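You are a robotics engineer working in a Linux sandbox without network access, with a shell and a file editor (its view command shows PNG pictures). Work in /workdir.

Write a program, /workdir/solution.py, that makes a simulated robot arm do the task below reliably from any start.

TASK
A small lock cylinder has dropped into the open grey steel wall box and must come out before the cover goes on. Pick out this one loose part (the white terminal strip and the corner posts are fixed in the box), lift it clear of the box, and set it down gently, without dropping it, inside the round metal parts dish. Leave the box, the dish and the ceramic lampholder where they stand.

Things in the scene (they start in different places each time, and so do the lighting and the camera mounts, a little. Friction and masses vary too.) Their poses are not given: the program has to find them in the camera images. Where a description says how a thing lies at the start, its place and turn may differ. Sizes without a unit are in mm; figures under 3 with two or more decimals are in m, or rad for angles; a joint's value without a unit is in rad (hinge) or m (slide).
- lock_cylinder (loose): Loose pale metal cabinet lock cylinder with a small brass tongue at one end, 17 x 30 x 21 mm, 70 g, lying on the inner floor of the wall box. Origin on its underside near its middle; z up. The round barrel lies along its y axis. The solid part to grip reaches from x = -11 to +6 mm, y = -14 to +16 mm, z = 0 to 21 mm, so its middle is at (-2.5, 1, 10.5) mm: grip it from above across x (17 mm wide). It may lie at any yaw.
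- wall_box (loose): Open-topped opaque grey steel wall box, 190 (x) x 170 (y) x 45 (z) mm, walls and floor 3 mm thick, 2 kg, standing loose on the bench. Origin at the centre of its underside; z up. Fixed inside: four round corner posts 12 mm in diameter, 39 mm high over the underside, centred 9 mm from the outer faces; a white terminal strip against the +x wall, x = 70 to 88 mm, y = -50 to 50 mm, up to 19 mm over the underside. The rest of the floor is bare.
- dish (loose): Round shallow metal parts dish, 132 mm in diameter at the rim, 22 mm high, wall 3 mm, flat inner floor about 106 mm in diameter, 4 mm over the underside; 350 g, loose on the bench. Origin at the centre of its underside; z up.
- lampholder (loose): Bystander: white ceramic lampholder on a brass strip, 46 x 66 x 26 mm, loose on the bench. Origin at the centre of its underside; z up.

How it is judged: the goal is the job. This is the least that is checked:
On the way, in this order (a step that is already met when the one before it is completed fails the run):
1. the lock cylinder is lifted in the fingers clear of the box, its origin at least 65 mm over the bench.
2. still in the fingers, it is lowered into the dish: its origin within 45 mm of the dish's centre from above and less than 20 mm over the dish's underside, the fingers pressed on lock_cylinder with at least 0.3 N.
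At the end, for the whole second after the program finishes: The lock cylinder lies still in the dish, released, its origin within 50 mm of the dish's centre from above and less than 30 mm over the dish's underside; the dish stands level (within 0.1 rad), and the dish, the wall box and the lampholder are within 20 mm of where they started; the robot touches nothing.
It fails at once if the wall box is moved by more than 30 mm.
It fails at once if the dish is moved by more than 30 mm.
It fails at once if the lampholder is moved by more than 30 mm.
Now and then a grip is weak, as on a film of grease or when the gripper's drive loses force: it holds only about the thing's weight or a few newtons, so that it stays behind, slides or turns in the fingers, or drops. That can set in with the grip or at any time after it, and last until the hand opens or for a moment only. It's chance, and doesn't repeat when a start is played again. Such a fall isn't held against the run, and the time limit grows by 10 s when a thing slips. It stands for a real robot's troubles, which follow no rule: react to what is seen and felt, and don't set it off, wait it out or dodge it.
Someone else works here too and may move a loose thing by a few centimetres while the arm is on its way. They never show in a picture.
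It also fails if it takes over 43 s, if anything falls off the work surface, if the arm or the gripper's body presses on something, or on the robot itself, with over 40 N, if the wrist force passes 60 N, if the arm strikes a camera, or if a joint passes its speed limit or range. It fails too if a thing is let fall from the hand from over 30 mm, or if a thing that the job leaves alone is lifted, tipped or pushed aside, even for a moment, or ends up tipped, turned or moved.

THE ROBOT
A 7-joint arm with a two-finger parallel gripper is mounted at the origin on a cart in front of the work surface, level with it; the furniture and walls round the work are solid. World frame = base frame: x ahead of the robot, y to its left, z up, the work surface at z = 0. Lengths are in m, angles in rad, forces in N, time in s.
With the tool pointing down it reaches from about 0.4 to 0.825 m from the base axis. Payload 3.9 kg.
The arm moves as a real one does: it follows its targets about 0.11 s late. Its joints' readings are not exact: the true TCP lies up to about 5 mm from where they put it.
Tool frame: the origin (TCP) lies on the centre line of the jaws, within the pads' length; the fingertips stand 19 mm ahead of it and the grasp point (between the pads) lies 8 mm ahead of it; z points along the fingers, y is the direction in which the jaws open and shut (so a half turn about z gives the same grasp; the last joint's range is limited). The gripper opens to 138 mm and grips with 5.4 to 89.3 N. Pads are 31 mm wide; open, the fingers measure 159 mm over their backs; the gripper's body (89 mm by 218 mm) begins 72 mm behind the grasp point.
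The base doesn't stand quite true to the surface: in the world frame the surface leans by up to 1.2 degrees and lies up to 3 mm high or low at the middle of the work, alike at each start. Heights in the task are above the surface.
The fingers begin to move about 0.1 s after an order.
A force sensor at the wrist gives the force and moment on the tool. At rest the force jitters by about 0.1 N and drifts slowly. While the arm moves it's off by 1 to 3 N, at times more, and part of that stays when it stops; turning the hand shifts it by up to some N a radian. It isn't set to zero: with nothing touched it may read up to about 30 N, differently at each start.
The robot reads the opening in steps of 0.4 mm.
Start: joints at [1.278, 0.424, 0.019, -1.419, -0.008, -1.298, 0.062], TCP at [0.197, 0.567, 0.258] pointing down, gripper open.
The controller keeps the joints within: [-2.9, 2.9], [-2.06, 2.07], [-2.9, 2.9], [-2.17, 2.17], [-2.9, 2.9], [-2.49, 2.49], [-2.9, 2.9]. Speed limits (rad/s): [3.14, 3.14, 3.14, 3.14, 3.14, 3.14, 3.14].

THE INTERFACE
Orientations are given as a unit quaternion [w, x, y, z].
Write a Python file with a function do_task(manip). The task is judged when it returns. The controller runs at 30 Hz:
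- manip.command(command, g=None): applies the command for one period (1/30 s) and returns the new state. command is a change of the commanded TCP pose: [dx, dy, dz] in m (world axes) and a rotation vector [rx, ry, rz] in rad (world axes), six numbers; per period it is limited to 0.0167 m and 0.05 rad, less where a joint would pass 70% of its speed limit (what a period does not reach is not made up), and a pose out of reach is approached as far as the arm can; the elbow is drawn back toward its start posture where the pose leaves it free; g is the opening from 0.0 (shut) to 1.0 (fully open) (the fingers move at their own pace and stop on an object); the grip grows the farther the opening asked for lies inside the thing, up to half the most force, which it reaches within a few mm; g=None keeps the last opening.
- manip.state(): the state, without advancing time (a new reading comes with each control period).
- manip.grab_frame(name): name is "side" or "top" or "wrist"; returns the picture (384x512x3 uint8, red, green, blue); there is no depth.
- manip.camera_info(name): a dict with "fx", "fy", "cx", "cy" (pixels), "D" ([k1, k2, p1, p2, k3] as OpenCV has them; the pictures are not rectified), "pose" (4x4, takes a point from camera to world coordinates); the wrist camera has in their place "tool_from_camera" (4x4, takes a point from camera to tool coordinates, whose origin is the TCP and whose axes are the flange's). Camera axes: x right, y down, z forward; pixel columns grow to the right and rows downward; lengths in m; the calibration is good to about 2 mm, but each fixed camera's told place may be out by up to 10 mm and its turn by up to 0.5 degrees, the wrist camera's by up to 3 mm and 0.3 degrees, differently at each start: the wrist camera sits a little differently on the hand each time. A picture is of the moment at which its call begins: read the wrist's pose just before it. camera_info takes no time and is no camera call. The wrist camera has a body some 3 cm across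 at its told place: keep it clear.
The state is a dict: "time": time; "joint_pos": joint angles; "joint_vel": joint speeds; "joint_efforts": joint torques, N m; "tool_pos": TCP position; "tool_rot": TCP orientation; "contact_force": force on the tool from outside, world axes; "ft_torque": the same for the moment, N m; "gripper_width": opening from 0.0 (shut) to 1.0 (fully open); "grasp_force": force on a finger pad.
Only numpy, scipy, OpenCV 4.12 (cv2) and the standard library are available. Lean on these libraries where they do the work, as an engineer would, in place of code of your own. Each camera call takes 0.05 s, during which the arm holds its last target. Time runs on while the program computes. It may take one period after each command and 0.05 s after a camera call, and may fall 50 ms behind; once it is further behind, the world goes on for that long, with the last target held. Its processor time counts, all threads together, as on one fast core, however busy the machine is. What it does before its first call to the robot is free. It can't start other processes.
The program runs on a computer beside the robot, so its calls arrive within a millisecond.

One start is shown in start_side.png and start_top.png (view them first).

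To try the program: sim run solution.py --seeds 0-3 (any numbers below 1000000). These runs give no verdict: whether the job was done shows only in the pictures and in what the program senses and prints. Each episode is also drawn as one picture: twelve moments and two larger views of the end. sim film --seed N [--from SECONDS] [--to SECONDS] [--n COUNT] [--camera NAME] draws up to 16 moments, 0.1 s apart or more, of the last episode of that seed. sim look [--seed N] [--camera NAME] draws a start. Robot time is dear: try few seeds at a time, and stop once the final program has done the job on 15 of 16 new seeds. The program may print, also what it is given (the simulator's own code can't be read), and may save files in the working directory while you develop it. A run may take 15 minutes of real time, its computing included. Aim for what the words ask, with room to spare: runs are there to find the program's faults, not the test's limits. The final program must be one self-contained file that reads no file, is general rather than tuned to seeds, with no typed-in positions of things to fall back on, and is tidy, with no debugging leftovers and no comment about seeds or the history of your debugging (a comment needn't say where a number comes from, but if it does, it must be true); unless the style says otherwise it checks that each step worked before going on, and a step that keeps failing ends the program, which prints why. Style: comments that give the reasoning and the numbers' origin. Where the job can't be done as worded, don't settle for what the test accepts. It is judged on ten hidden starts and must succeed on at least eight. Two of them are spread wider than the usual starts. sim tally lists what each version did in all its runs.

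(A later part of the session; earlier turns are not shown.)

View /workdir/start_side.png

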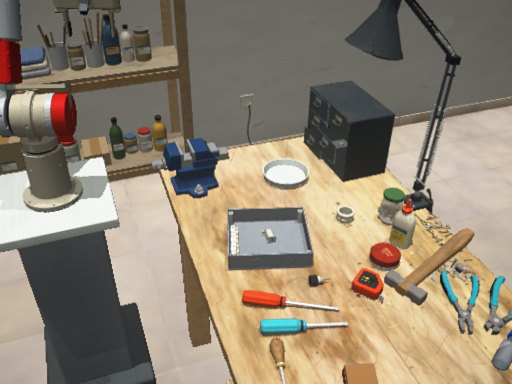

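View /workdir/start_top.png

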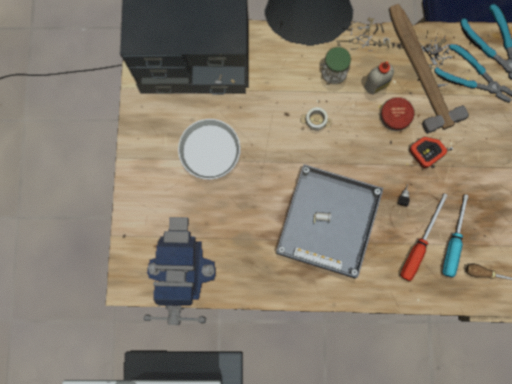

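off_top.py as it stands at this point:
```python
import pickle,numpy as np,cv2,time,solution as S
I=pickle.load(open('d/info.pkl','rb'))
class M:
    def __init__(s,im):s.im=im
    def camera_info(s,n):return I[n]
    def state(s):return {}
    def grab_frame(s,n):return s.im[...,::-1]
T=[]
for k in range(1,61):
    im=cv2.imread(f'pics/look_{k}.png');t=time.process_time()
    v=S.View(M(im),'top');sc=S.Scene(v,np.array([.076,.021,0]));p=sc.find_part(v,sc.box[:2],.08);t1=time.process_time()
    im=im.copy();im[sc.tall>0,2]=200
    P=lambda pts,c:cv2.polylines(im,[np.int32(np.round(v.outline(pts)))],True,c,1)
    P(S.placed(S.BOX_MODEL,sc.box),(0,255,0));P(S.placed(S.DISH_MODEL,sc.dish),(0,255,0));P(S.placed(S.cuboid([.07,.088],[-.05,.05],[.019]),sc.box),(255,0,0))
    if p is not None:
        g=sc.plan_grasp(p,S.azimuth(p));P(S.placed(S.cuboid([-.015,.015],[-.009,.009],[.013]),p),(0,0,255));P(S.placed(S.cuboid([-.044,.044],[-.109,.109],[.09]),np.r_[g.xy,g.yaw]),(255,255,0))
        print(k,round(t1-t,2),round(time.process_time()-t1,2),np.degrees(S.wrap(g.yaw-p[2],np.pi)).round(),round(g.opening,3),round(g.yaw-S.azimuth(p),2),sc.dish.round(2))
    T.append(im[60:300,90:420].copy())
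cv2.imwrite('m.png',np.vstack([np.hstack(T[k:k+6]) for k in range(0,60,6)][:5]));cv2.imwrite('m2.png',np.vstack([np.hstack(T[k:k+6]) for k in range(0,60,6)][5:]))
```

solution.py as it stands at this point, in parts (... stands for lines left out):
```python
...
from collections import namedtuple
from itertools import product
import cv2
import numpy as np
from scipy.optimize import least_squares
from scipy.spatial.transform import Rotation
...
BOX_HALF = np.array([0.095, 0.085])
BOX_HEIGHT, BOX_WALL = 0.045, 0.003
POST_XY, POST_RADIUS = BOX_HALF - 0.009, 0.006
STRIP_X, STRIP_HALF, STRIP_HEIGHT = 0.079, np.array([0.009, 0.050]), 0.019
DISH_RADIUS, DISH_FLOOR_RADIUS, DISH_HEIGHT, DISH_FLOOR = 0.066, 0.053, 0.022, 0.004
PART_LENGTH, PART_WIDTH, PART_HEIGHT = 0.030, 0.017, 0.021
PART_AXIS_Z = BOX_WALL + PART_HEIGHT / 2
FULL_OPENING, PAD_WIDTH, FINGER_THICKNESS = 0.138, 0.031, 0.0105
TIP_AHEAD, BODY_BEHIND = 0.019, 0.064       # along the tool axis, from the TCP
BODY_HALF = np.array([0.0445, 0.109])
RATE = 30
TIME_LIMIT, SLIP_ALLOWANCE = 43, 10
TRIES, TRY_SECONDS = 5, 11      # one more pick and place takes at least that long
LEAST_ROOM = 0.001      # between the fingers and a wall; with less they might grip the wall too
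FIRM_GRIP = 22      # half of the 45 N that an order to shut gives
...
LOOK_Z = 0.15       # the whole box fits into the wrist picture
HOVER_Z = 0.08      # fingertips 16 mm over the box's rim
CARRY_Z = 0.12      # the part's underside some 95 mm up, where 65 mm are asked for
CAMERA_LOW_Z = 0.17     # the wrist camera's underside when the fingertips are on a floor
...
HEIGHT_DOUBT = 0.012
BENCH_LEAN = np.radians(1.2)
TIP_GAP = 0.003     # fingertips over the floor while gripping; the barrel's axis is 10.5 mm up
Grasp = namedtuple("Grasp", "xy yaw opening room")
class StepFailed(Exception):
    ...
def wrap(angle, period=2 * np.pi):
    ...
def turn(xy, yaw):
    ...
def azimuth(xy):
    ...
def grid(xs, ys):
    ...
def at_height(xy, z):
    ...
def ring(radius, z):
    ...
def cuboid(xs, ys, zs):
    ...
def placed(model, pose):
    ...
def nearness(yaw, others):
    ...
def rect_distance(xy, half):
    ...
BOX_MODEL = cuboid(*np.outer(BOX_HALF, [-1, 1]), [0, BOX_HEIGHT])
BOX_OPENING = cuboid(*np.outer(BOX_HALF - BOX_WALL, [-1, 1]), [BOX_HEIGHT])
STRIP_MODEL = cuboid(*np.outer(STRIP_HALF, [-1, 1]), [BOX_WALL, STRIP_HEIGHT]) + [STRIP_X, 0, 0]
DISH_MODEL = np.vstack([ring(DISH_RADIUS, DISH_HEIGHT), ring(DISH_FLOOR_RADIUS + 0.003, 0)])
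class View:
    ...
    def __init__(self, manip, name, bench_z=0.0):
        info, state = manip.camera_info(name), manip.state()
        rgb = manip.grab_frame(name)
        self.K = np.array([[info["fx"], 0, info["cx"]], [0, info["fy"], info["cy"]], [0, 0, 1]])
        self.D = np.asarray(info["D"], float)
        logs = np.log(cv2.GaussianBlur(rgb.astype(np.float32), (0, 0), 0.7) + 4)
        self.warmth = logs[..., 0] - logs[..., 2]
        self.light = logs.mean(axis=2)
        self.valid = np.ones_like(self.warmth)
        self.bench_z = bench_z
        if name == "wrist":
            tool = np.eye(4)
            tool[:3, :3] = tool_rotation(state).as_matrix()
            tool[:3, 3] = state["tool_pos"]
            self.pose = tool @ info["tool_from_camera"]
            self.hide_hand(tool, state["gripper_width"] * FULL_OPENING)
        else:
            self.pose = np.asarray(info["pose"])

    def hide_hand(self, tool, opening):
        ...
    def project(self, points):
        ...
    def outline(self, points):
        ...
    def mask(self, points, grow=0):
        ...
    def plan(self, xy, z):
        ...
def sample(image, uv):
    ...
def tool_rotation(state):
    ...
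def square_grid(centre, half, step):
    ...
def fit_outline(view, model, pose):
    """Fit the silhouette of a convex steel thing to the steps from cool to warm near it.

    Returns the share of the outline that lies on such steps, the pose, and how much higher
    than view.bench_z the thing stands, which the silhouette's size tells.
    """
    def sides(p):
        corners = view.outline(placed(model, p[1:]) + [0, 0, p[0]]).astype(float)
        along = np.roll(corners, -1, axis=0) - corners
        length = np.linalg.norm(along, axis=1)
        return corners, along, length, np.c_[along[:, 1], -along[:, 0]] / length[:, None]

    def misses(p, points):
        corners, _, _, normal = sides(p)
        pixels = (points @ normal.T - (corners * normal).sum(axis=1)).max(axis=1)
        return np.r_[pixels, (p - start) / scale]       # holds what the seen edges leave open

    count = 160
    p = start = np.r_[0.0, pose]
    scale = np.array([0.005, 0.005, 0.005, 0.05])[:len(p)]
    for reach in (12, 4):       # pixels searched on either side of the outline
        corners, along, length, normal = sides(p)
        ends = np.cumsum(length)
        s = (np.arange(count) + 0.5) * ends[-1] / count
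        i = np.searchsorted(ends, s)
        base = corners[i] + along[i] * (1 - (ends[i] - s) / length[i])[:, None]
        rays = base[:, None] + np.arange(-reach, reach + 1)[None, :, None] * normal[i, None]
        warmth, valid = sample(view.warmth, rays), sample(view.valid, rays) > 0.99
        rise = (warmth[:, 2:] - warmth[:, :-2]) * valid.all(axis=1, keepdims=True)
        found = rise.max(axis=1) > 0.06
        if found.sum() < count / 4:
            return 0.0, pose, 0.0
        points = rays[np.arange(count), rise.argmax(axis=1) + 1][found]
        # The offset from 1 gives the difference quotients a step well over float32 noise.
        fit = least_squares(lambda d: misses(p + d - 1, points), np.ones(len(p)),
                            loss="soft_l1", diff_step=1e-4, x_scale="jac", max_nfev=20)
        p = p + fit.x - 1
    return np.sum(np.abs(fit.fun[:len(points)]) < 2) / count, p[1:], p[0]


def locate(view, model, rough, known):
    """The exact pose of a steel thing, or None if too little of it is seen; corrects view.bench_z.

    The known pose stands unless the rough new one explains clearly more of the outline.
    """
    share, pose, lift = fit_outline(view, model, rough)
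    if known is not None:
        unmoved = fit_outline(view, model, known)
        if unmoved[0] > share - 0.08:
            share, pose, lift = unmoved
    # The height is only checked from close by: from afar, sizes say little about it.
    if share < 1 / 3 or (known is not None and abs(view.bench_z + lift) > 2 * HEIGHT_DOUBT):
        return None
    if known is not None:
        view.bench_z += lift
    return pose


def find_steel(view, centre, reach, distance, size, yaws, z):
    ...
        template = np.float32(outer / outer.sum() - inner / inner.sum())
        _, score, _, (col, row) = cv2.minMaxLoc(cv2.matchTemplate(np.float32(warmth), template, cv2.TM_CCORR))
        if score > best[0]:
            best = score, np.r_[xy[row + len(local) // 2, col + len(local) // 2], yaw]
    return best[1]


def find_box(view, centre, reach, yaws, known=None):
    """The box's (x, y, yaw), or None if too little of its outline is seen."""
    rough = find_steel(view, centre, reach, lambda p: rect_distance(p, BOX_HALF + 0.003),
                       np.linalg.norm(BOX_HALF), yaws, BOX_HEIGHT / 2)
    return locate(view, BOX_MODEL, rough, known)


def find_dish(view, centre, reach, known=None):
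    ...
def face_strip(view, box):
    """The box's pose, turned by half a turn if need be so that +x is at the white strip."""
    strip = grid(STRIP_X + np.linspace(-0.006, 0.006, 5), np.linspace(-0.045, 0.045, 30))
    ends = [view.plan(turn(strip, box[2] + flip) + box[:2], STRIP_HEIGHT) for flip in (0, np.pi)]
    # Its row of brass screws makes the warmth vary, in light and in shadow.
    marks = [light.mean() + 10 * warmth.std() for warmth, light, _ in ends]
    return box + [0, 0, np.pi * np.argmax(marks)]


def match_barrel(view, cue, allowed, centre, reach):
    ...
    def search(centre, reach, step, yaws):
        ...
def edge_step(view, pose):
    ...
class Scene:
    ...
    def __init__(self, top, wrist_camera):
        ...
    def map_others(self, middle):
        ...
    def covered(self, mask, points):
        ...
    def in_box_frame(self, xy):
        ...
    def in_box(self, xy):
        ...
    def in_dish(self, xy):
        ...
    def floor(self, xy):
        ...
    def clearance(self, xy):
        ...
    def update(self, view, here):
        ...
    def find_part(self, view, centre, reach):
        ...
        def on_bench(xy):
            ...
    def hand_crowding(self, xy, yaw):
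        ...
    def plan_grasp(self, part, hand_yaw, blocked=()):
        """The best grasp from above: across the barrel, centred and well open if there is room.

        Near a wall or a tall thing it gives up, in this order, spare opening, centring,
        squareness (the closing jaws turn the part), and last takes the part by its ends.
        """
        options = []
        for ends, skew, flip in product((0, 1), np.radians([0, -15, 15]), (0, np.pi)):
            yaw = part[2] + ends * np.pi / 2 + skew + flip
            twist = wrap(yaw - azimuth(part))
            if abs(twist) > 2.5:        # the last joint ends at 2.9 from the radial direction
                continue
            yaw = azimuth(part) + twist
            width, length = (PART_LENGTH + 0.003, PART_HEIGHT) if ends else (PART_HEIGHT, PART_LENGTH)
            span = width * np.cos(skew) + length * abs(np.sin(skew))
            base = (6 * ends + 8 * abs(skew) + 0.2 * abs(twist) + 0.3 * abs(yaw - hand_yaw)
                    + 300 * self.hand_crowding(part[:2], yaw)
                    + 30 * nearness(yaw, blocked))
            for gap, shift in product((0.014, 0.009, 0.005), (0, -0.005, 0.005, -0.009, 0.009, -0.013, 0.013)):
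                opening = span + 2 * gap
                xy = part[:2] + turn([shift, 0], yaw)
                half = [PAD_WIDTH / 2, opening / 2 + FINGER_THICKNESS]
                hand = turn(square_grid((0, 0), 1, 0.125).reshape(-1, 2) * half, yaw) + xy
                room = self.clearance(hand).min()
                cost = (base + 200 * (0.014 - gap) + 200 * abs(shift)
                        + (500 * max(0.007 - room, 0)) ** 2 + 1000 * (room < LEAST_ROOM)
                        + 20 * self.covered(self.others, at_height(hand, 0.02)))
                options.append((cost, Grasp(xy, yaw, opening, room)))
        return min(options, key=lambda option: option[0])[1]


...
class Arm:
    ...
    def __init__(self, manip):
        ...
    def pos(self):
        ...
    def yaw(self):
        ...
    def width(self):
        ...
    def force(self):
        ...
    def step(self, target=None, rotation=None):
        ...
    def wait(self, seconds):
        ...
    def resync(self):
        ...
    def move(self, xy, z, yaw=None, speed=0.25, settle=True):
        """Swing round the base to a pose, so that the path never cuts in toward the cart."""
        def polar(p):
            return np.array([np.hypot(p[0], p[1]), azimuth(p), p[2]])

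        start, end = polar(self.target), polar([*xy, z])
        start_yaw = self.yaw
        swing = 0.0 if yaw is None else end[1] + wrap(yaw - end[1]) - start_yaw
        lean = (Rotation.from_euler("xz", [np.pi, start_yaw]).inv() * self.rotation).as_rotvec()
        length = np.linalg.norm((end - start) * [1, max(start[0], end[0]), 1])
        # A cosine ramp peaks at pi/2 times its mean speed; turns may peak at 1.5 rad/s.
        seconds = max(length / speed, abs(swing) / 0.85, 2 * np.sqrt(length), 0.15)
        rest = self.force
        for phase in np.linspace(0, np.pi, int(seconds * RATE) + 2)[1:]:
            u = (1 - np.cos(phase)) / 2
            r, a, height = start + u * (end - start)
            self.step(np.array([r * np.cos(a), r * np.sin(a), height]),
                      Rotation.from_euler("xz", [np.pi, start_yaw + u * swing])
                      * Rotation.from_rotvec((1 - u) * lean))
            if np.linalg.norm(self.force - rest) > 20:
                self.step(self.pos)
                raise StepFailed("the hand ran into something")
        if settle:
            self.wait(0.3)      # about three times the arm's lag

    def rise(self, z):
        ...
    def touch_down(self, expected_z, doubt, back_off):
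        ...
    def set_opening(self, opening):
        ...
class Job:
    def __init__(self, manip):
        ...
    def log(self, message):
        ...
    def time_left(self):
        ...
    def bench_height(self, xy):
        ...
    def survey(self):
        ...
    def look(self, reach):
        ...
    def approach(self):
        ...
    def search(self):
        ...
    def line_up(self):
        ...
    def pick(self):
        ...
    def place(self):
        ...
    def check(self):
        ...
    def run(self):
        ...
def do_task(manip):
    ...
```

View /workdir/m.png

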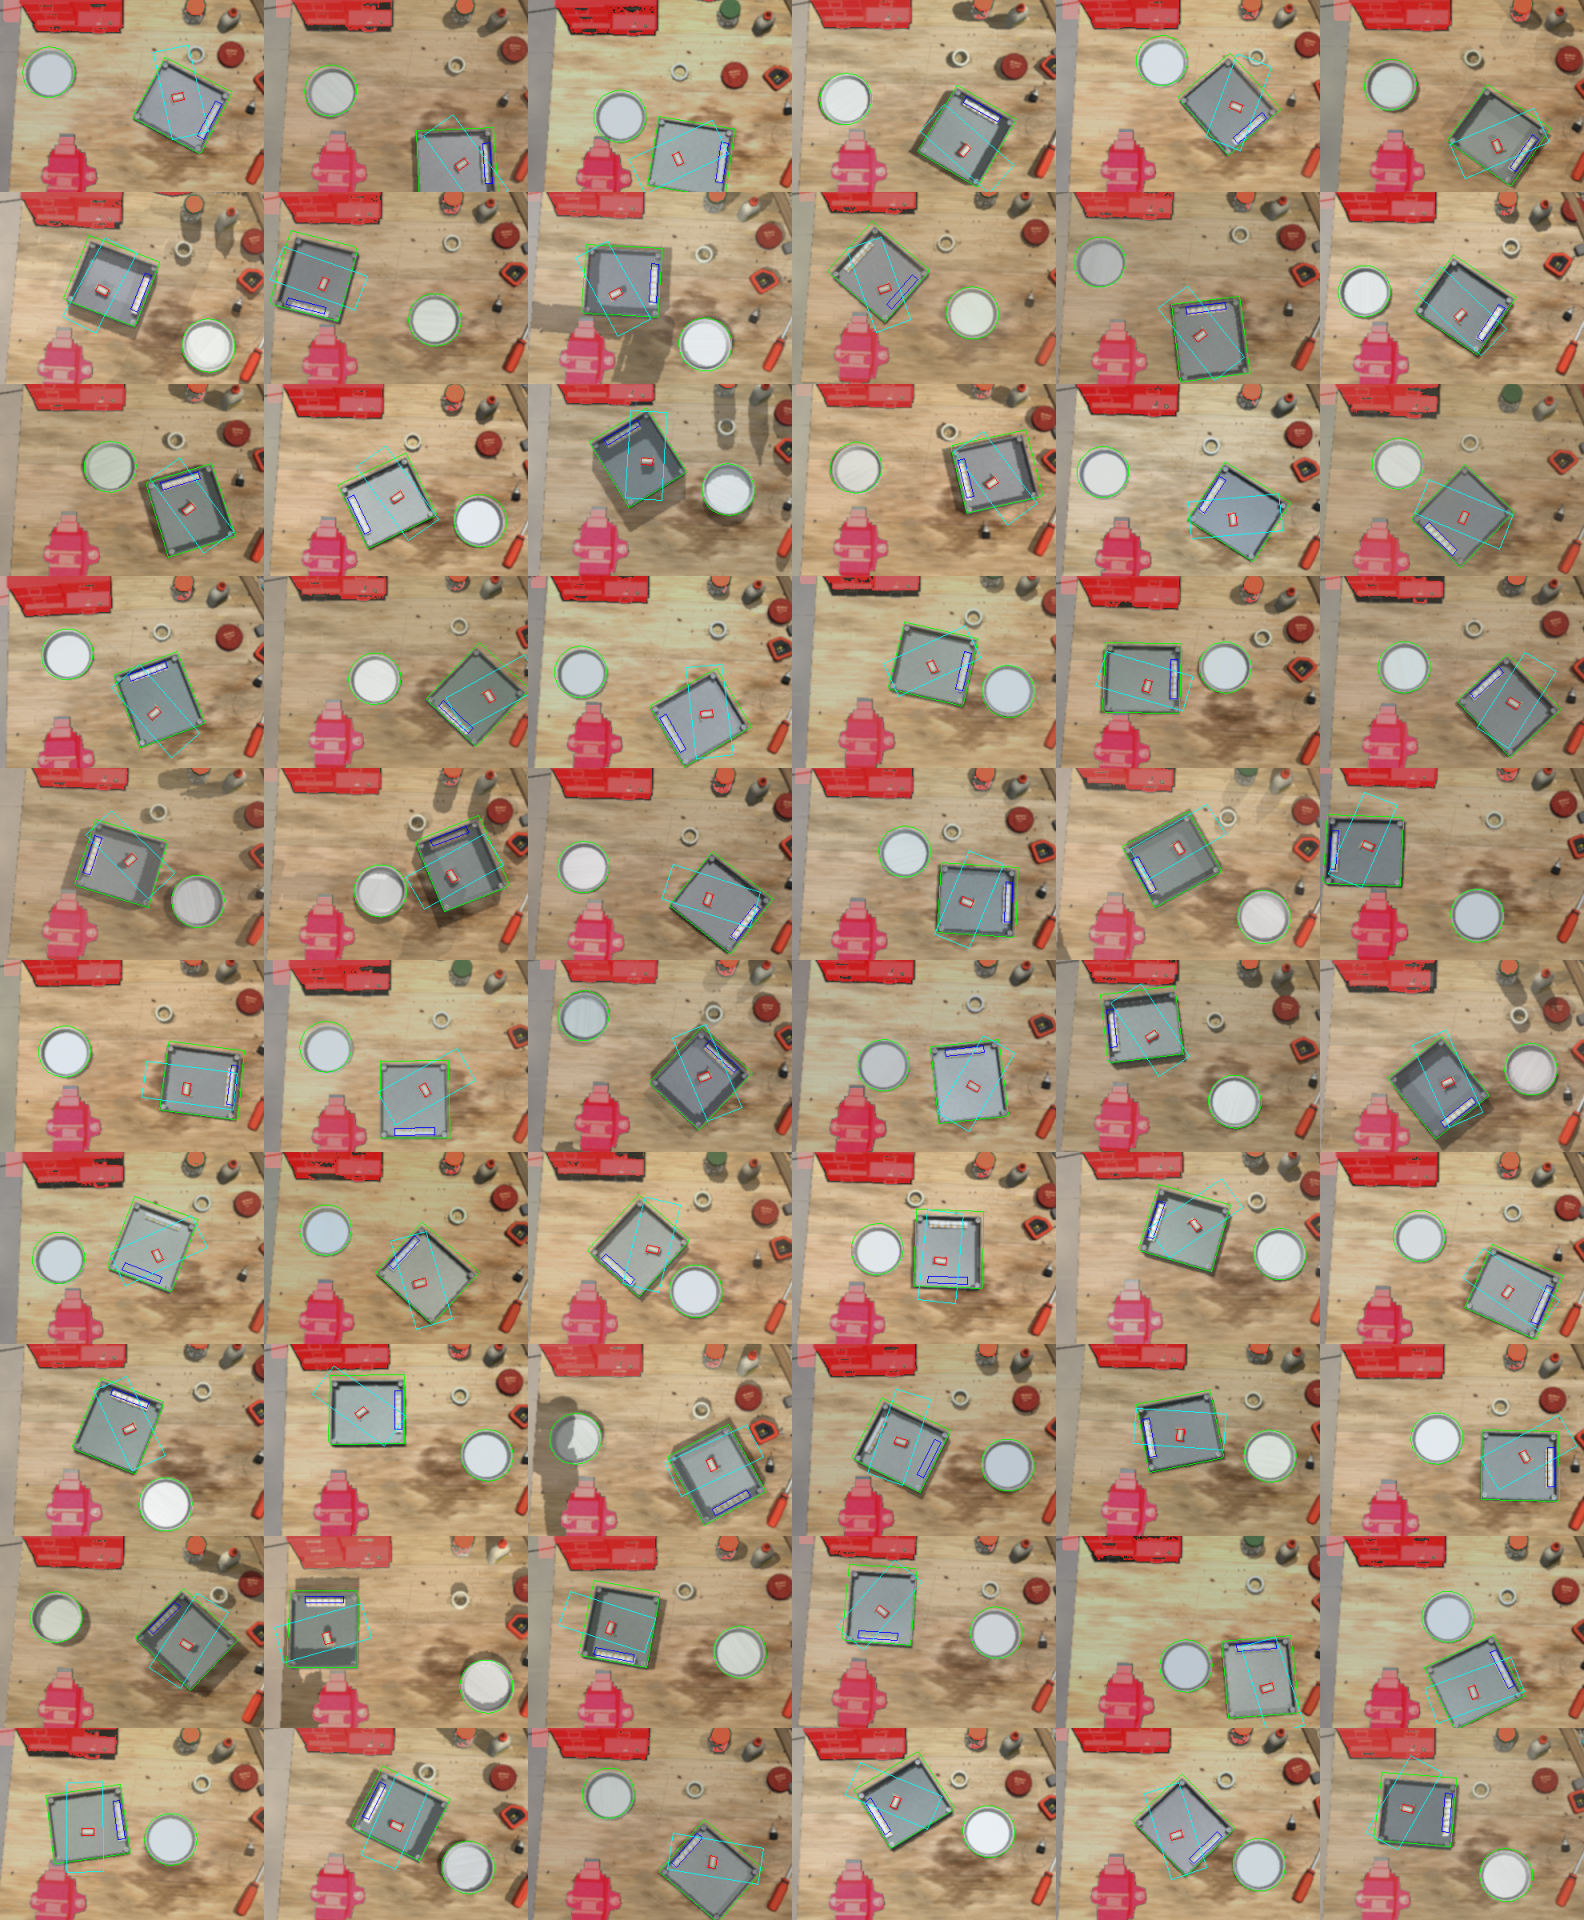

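```bash
cd /workdir; python3 - <<'E'
s=open('solution.py').read()
def between(a,b,new):
    global s
    i=s.index(a);j=s.index(b,i) if b else len(s);s=s[:i]+new+s[j:]
def rep(a,b):
    global s
    assert s.count(a)==1,(a,s.count(a));s=s.replace(a,b)
rep('''        self.bench_z = bench_z
''','''        self.bench_z, self.close_up = bench_z, name == "wrist"
''')
rep('''        if name == "wrist":''','''        if self.close_up:''')
rep('''    scale = np.array([0.005, 0.005, 0.005, 0.05])[:len(p)]
''','''    # From afar, sizes say little about heights, so there the height is held fast.
    scale = np.array([0.005 if view.close_up else 1e-5, 0.005, 0.005, 0.05])[:len(p)]
''')
between("    # The height is only checked","    return pose\n",'''    if share < 1 / 3 or abs(view.bench_z + lift) > 2 * HEIGHT_DOUBT:
        return None
    view.bench_z += lift
''')
between("    strip = grid(STRIP_X","    return box + [0, 0, np.pi",'''    strip = grid(STRIP_X + np.linspace(-0.014, 0.002, 9), np.linspace(-0.045, 0.045, 46))
    ends = [view.plan(turn(strip, box[2] + flip) + box[:2], STRIP_HEIGHT)[0] for flip in (0, np.pi)]
    # Its row of brass screws makes the warmth go up and down along it, in light and in shadow.
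    marks = [np.abs(warmth[4:] - warmth[:-4]).mean(axis=0).max() for warmth in ends]
''')
rep('''        # A cosine ramp peaks at pi/2 times its mean speed; turns may peak at 1.5 rad/s.''','''        # A cosine ramp peaks at pi/2 times its mean speed, and turns must stay under 1.5 rad/s.
        # The root keeps the acceleration of short moves near 1.2 m/s^2.''')
rep('''        options = []
''','''        options = []        # the costs' weights only set that order; touching a wall outweighs all
''')
rep("def find_box(view","def find_box(view") 
open('solution.py','w').write(s)
E
cp solution.py s_dbg.py; sed -i 's/^    return box + \[0, 0, np.pi/    print("R",round(max(marks)\/min(marks),1),round(max(marks),3))\n&/' s_dbg.py; for f in off_top.py off_top2.py; do sed 's/import pickle,numpy as np,cv2,time,solution/import pickle,numpy as np,cv2,time,s_dbg/' $f > t.py; python3 t.py | grep R | sort -n -k2 | head -4; done; python3 -c "
import cv2,numpy as np
cv2.imwrite('m3.png',cv2.resize(np.vstack([cv2.imread('m.png'),cv2.imread('m2.png')]),None,fx=.8,fy=.8,interpolation=cv2.INTER_AREA))"; sed -n 335,475p solution.py
```

View /workdir/m3.png

```text
R 20.5 0.18
R 31.9 0.204
R 38.2 0.201
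R 39.5 0.188
R 24.4 0.173
R 26.9 0.195
R 29.0 0.174
R 32.2 0.188
        middle = (origin - axis * origin[2] / axis[2])[:2]
        box = find_box(top, middle, 0.30, np.radians(range(0, 180, 4)))
        if box is None:
            raise StepFailed("the wall box is not to be seen in the top picture")
        self.box = face_strip(top, box)
        top.valid[top.mask(placed(BOX_MODEL, box))] = 0       # the box is not the dish
        self.dish = find_dish(top, middle, 0.30)
        top.valid[:] = 1
        if self.dish is None:
            raise StepFailed("the dish is not to be seen in the top picture")
        self.map_others(middle)

    def map_others(self, middle):
        """Masks in the top picture: all other things, and the big dark (tall) ones."""
        warmth, light, valid = self.top.plan(square_grid(middle, 0.25, 0.004), 0)
        known = self.top.mask(placed(BOX_MODEL, self.box), 3) | self.top.mask(placed(DISH_MODEL, self.dish), 3)
        self.others = np.uint8((self.top.warmth < np.median(warmth[valid]) - 0.22) & ~known)
        dark = self.others & (self.top.light < np.median(light[valid]) - 0.35)
        # A pixel is about 2 mm: keep what is over 20 mm thick, and add its pale fittings.
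        tall = cv2.morphologyEx(dark, cv2.MORPH_OPEN, np.ones((11, 11), np.uint8))
        for _ in range(20):
            tall = cv2.dilate(tall, np.ones((3, 3), np.uint8)) & self.others
        self.tall = tall

    def covered(self, mask, points):
        """Share of the points that the top camera sees against the mask."""
        return sample(mask, self.top.project(points)[None]).mean()

    def in_box_frame(self, xy):
        return turn(xy - self.box[:2], -self.box[2])

    def in_box(self, xy):
        return rect_distance(self.in_box_frame(xy), BOX_HALF) < 0

    def in_dish(self, xy):
        return np.linalg.norm(xy - self.dish, axis=-1) < DISH_RADIUS

    def floor(self, xy):
        return BOX_WALL if self.in_box(xy) else DISH_FLOOR if self.in_dish(xy) else 0.0

    def clearance(self, xy):
        """Distance from the box's walls, posts and strip and from the dish's wall."""
        p = self.in_box_frame(xy)
        dish_wall = (DISH_RADIUS - DISH_FLOOR_RADIUS) / 2
        return np.minimum.reduce([
            np.abs(rect_distance(p, BOX_HALF - BOX_WALL / 2)) - BOX_WALL / 2,
            np.linalg.norm(np.abs(p) - POST_XY, axis=-1) - POST_RADIUS,
            rect_distance(p - [STRIP_X, 0], STRIP_HALF),
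            np.abs(np.linalg.norm(xy - self.dish, axis=-1) - DISH_RADIUS + dish_wall) - dish_wall])

    def update(self, view, here):
        """Refit the box and the dish if they are near; True if the dish was seen."""
        box = dish = None
        if np.linalg.norm(here - self.box[:2]) < 0.22:
            box = find_box(view, self.box[:2], 0.07, self.box[2] + np.radians(range(-20, 21, 4)), self.box)
        if box is not None:
            self.box = box
        if np.linalg.norm(here - self.dish) < 0.18:
            dish = find_dish(view, self.dish, 0.07, self.dish)
        if dish is not None:
            self.dish = dish
        return dish is not None

    def find_part(self, view, centre, reach):
        """The part's (x, y, axis direction) within reach of centre, or None.

        In the box and the dish it is warmer than the steel; on the bench it is cooler
        than the wood. A match on the ground under centre goes before the others.
        """
        # What lay on the bench at the start is not the part (14 mm for the top camera's error).
        others = cv2.dilate(self.others, np.ones((15, 15), np.uint8))

        def on_bench(xy):
            taken = sample(others, self.top.project(at_height(xy, PART_AXIS_Z))) > 0
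            return ~(self.in_box(xy) | self.in_dish(xy) | taken)

        seen = view.valid > 0
        box, dish = placed(BOX_MODEL, self.box), placed(DISH_MODEL, self.dish)
        opening, strip = placed(BOX_OPENING, self.box), placed(STRIP_MODEL, self.box)
        grounds = [(self.in_box, view.mask(opening, -1) & ~view.mask(strip, 2)),
                   (self.in_dish, view.mask(dish, -2)),
                   (on_bench, ~view.mask(box, 2) & ~view.mask(dish, 2))]
        matches = [(0.0, None)]
        for region, pixels in grounds:
            pixels = pixels & seen
            if pixels.sum() < 500 or not region(square_grid(centre, reach, 0.005)).any():
                continue
            if region is on_bench:
                wood = cv2.medianBlur(np.uint8(np.clip(view.warmth, 0, 1.25) * 200), 101) / 200
                cue = (wood - view.warmth - 0.05) / 0.15
            else:
                # The barrel is 0.08 to 0.25 warmer than steel, but its highlight is only brighter.
                cue = np.maximum((view.warmth - np.percentile(view.warmth[pixels], 70) - 0.01) / 0.06,
                                 (view.light - np.percentile(view.light[pixels], 93) - 0.15) / 0.2)
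            score, pose = match_barrel(view, np.float32(np.clip(cue, 0, 1) * pixels),
                                       lambda xy: region(xy) & (self.clearance(xy) > 0.003), centre, reach)
            step = edge_step(view, pose)
            # The barrel scores 0.6 to 0.9. Pale patches of wood can too, but have soft edges.
            if (score > 0.7 and step < -0.17) if region is on_bench else (score > 0.5 and step > 0.03):
                matches.append((score + 0.2 * region(centre[None, None]).item(), pose))
        return max(matches, key=lambda match: match[0])[1]

    def hand_crowding(self, xy, yaw):
        """How much of the lowered hand's body and camera would be among tall things."""
        half = BODY_HALF + [0.004, 0.008]       # with a margin; the corners are rounded
        body = square_grid((0, 0), 1, 0.1).reshape(-1, 2) * half
        body = body[rect_distance(body, half - 0.03) < 0.031]
        camera = square_grid(self.camera_xy, 0.01, 0.01).reshape(-1, 2)
        points = np.vstack([at_height(body, TIP_AHEAD + BODY_BEHIND + 0.005), at_height(camera, CAMERA_LOW_Z)])
        return self.covered(self.tall, placed(points, np.r_[xy, yaw]))

    def plan_grasp(self, part, hand_yaw, blocked=()):
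        """The best grasp from above: across the barrel, centred and well open if there is room.

        Near a wall or a tall thing it gives up, in this order, spare opening, centring,
        squareness (the closing jaws turn the part), and last takes the part by its ends.
        """
        options = []        # the costs' weights only set that order; touching a wall outweighs all
        for ends, skew, flip in product((0, 1), np.radians([0, -15, 15]), (0, np.pi)):
            yaw = part[2] + ends * np.pi / 2 + skew + flip
            twist = wrap(yaw - azimuth(part))
            if abs(twist) > 2.5:        # the last joint ends at 2.9 from the radial direction
                continue
            yaw = azimuth(part) + twist
            width, length = (PART_LENGTH + 0.003, PART_HEIGHT) if ends else (PART_HEIGHT, PART_LENGTH)
            span = width * np.cos(skew) + length * abs(np.sin(skew))
            base = (6 * ends + 8 * abs(skew) + 0.2 * abs(twist) + 0.3 * abs(yaw - hand_yaw)
                    + 300 * self.hand_crowding(part[:2], yaw)
                    + 30 * nearness(yaw, blocked))
            for gap, shift in product((0.014, 0.009, 0.005), (0, -0.005, 0.005, -0.009, 0.009, -0.013, 0.013)):
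                opening = span + 2 * gap
                xy = part[:2] + turn([shift, 0], yaw)
                half = [PAD_WIDTH / 2, opening / 2 + FINGER_THICKNESS]
                hand = turn(square_grid((0, 0), 1, 0.125).reshape(-1, 2) * half, yaw) + xy
                room = self.clearance(hand).min()
                cost = (base + 200 * (0.014 - gap) + 200 * abs(shift)
                        + (500 * max(0.007 - room, 0)) ** 2 + 1000 * (room < LEAST_ROOM)
                        + 20 * self.covered(self.others, at_height(hand, 0.02)))
                options.append((cost, Grasp(xy, yaw, opening, room)))
        return min(options, key=lambda option: option[0])[1]
```

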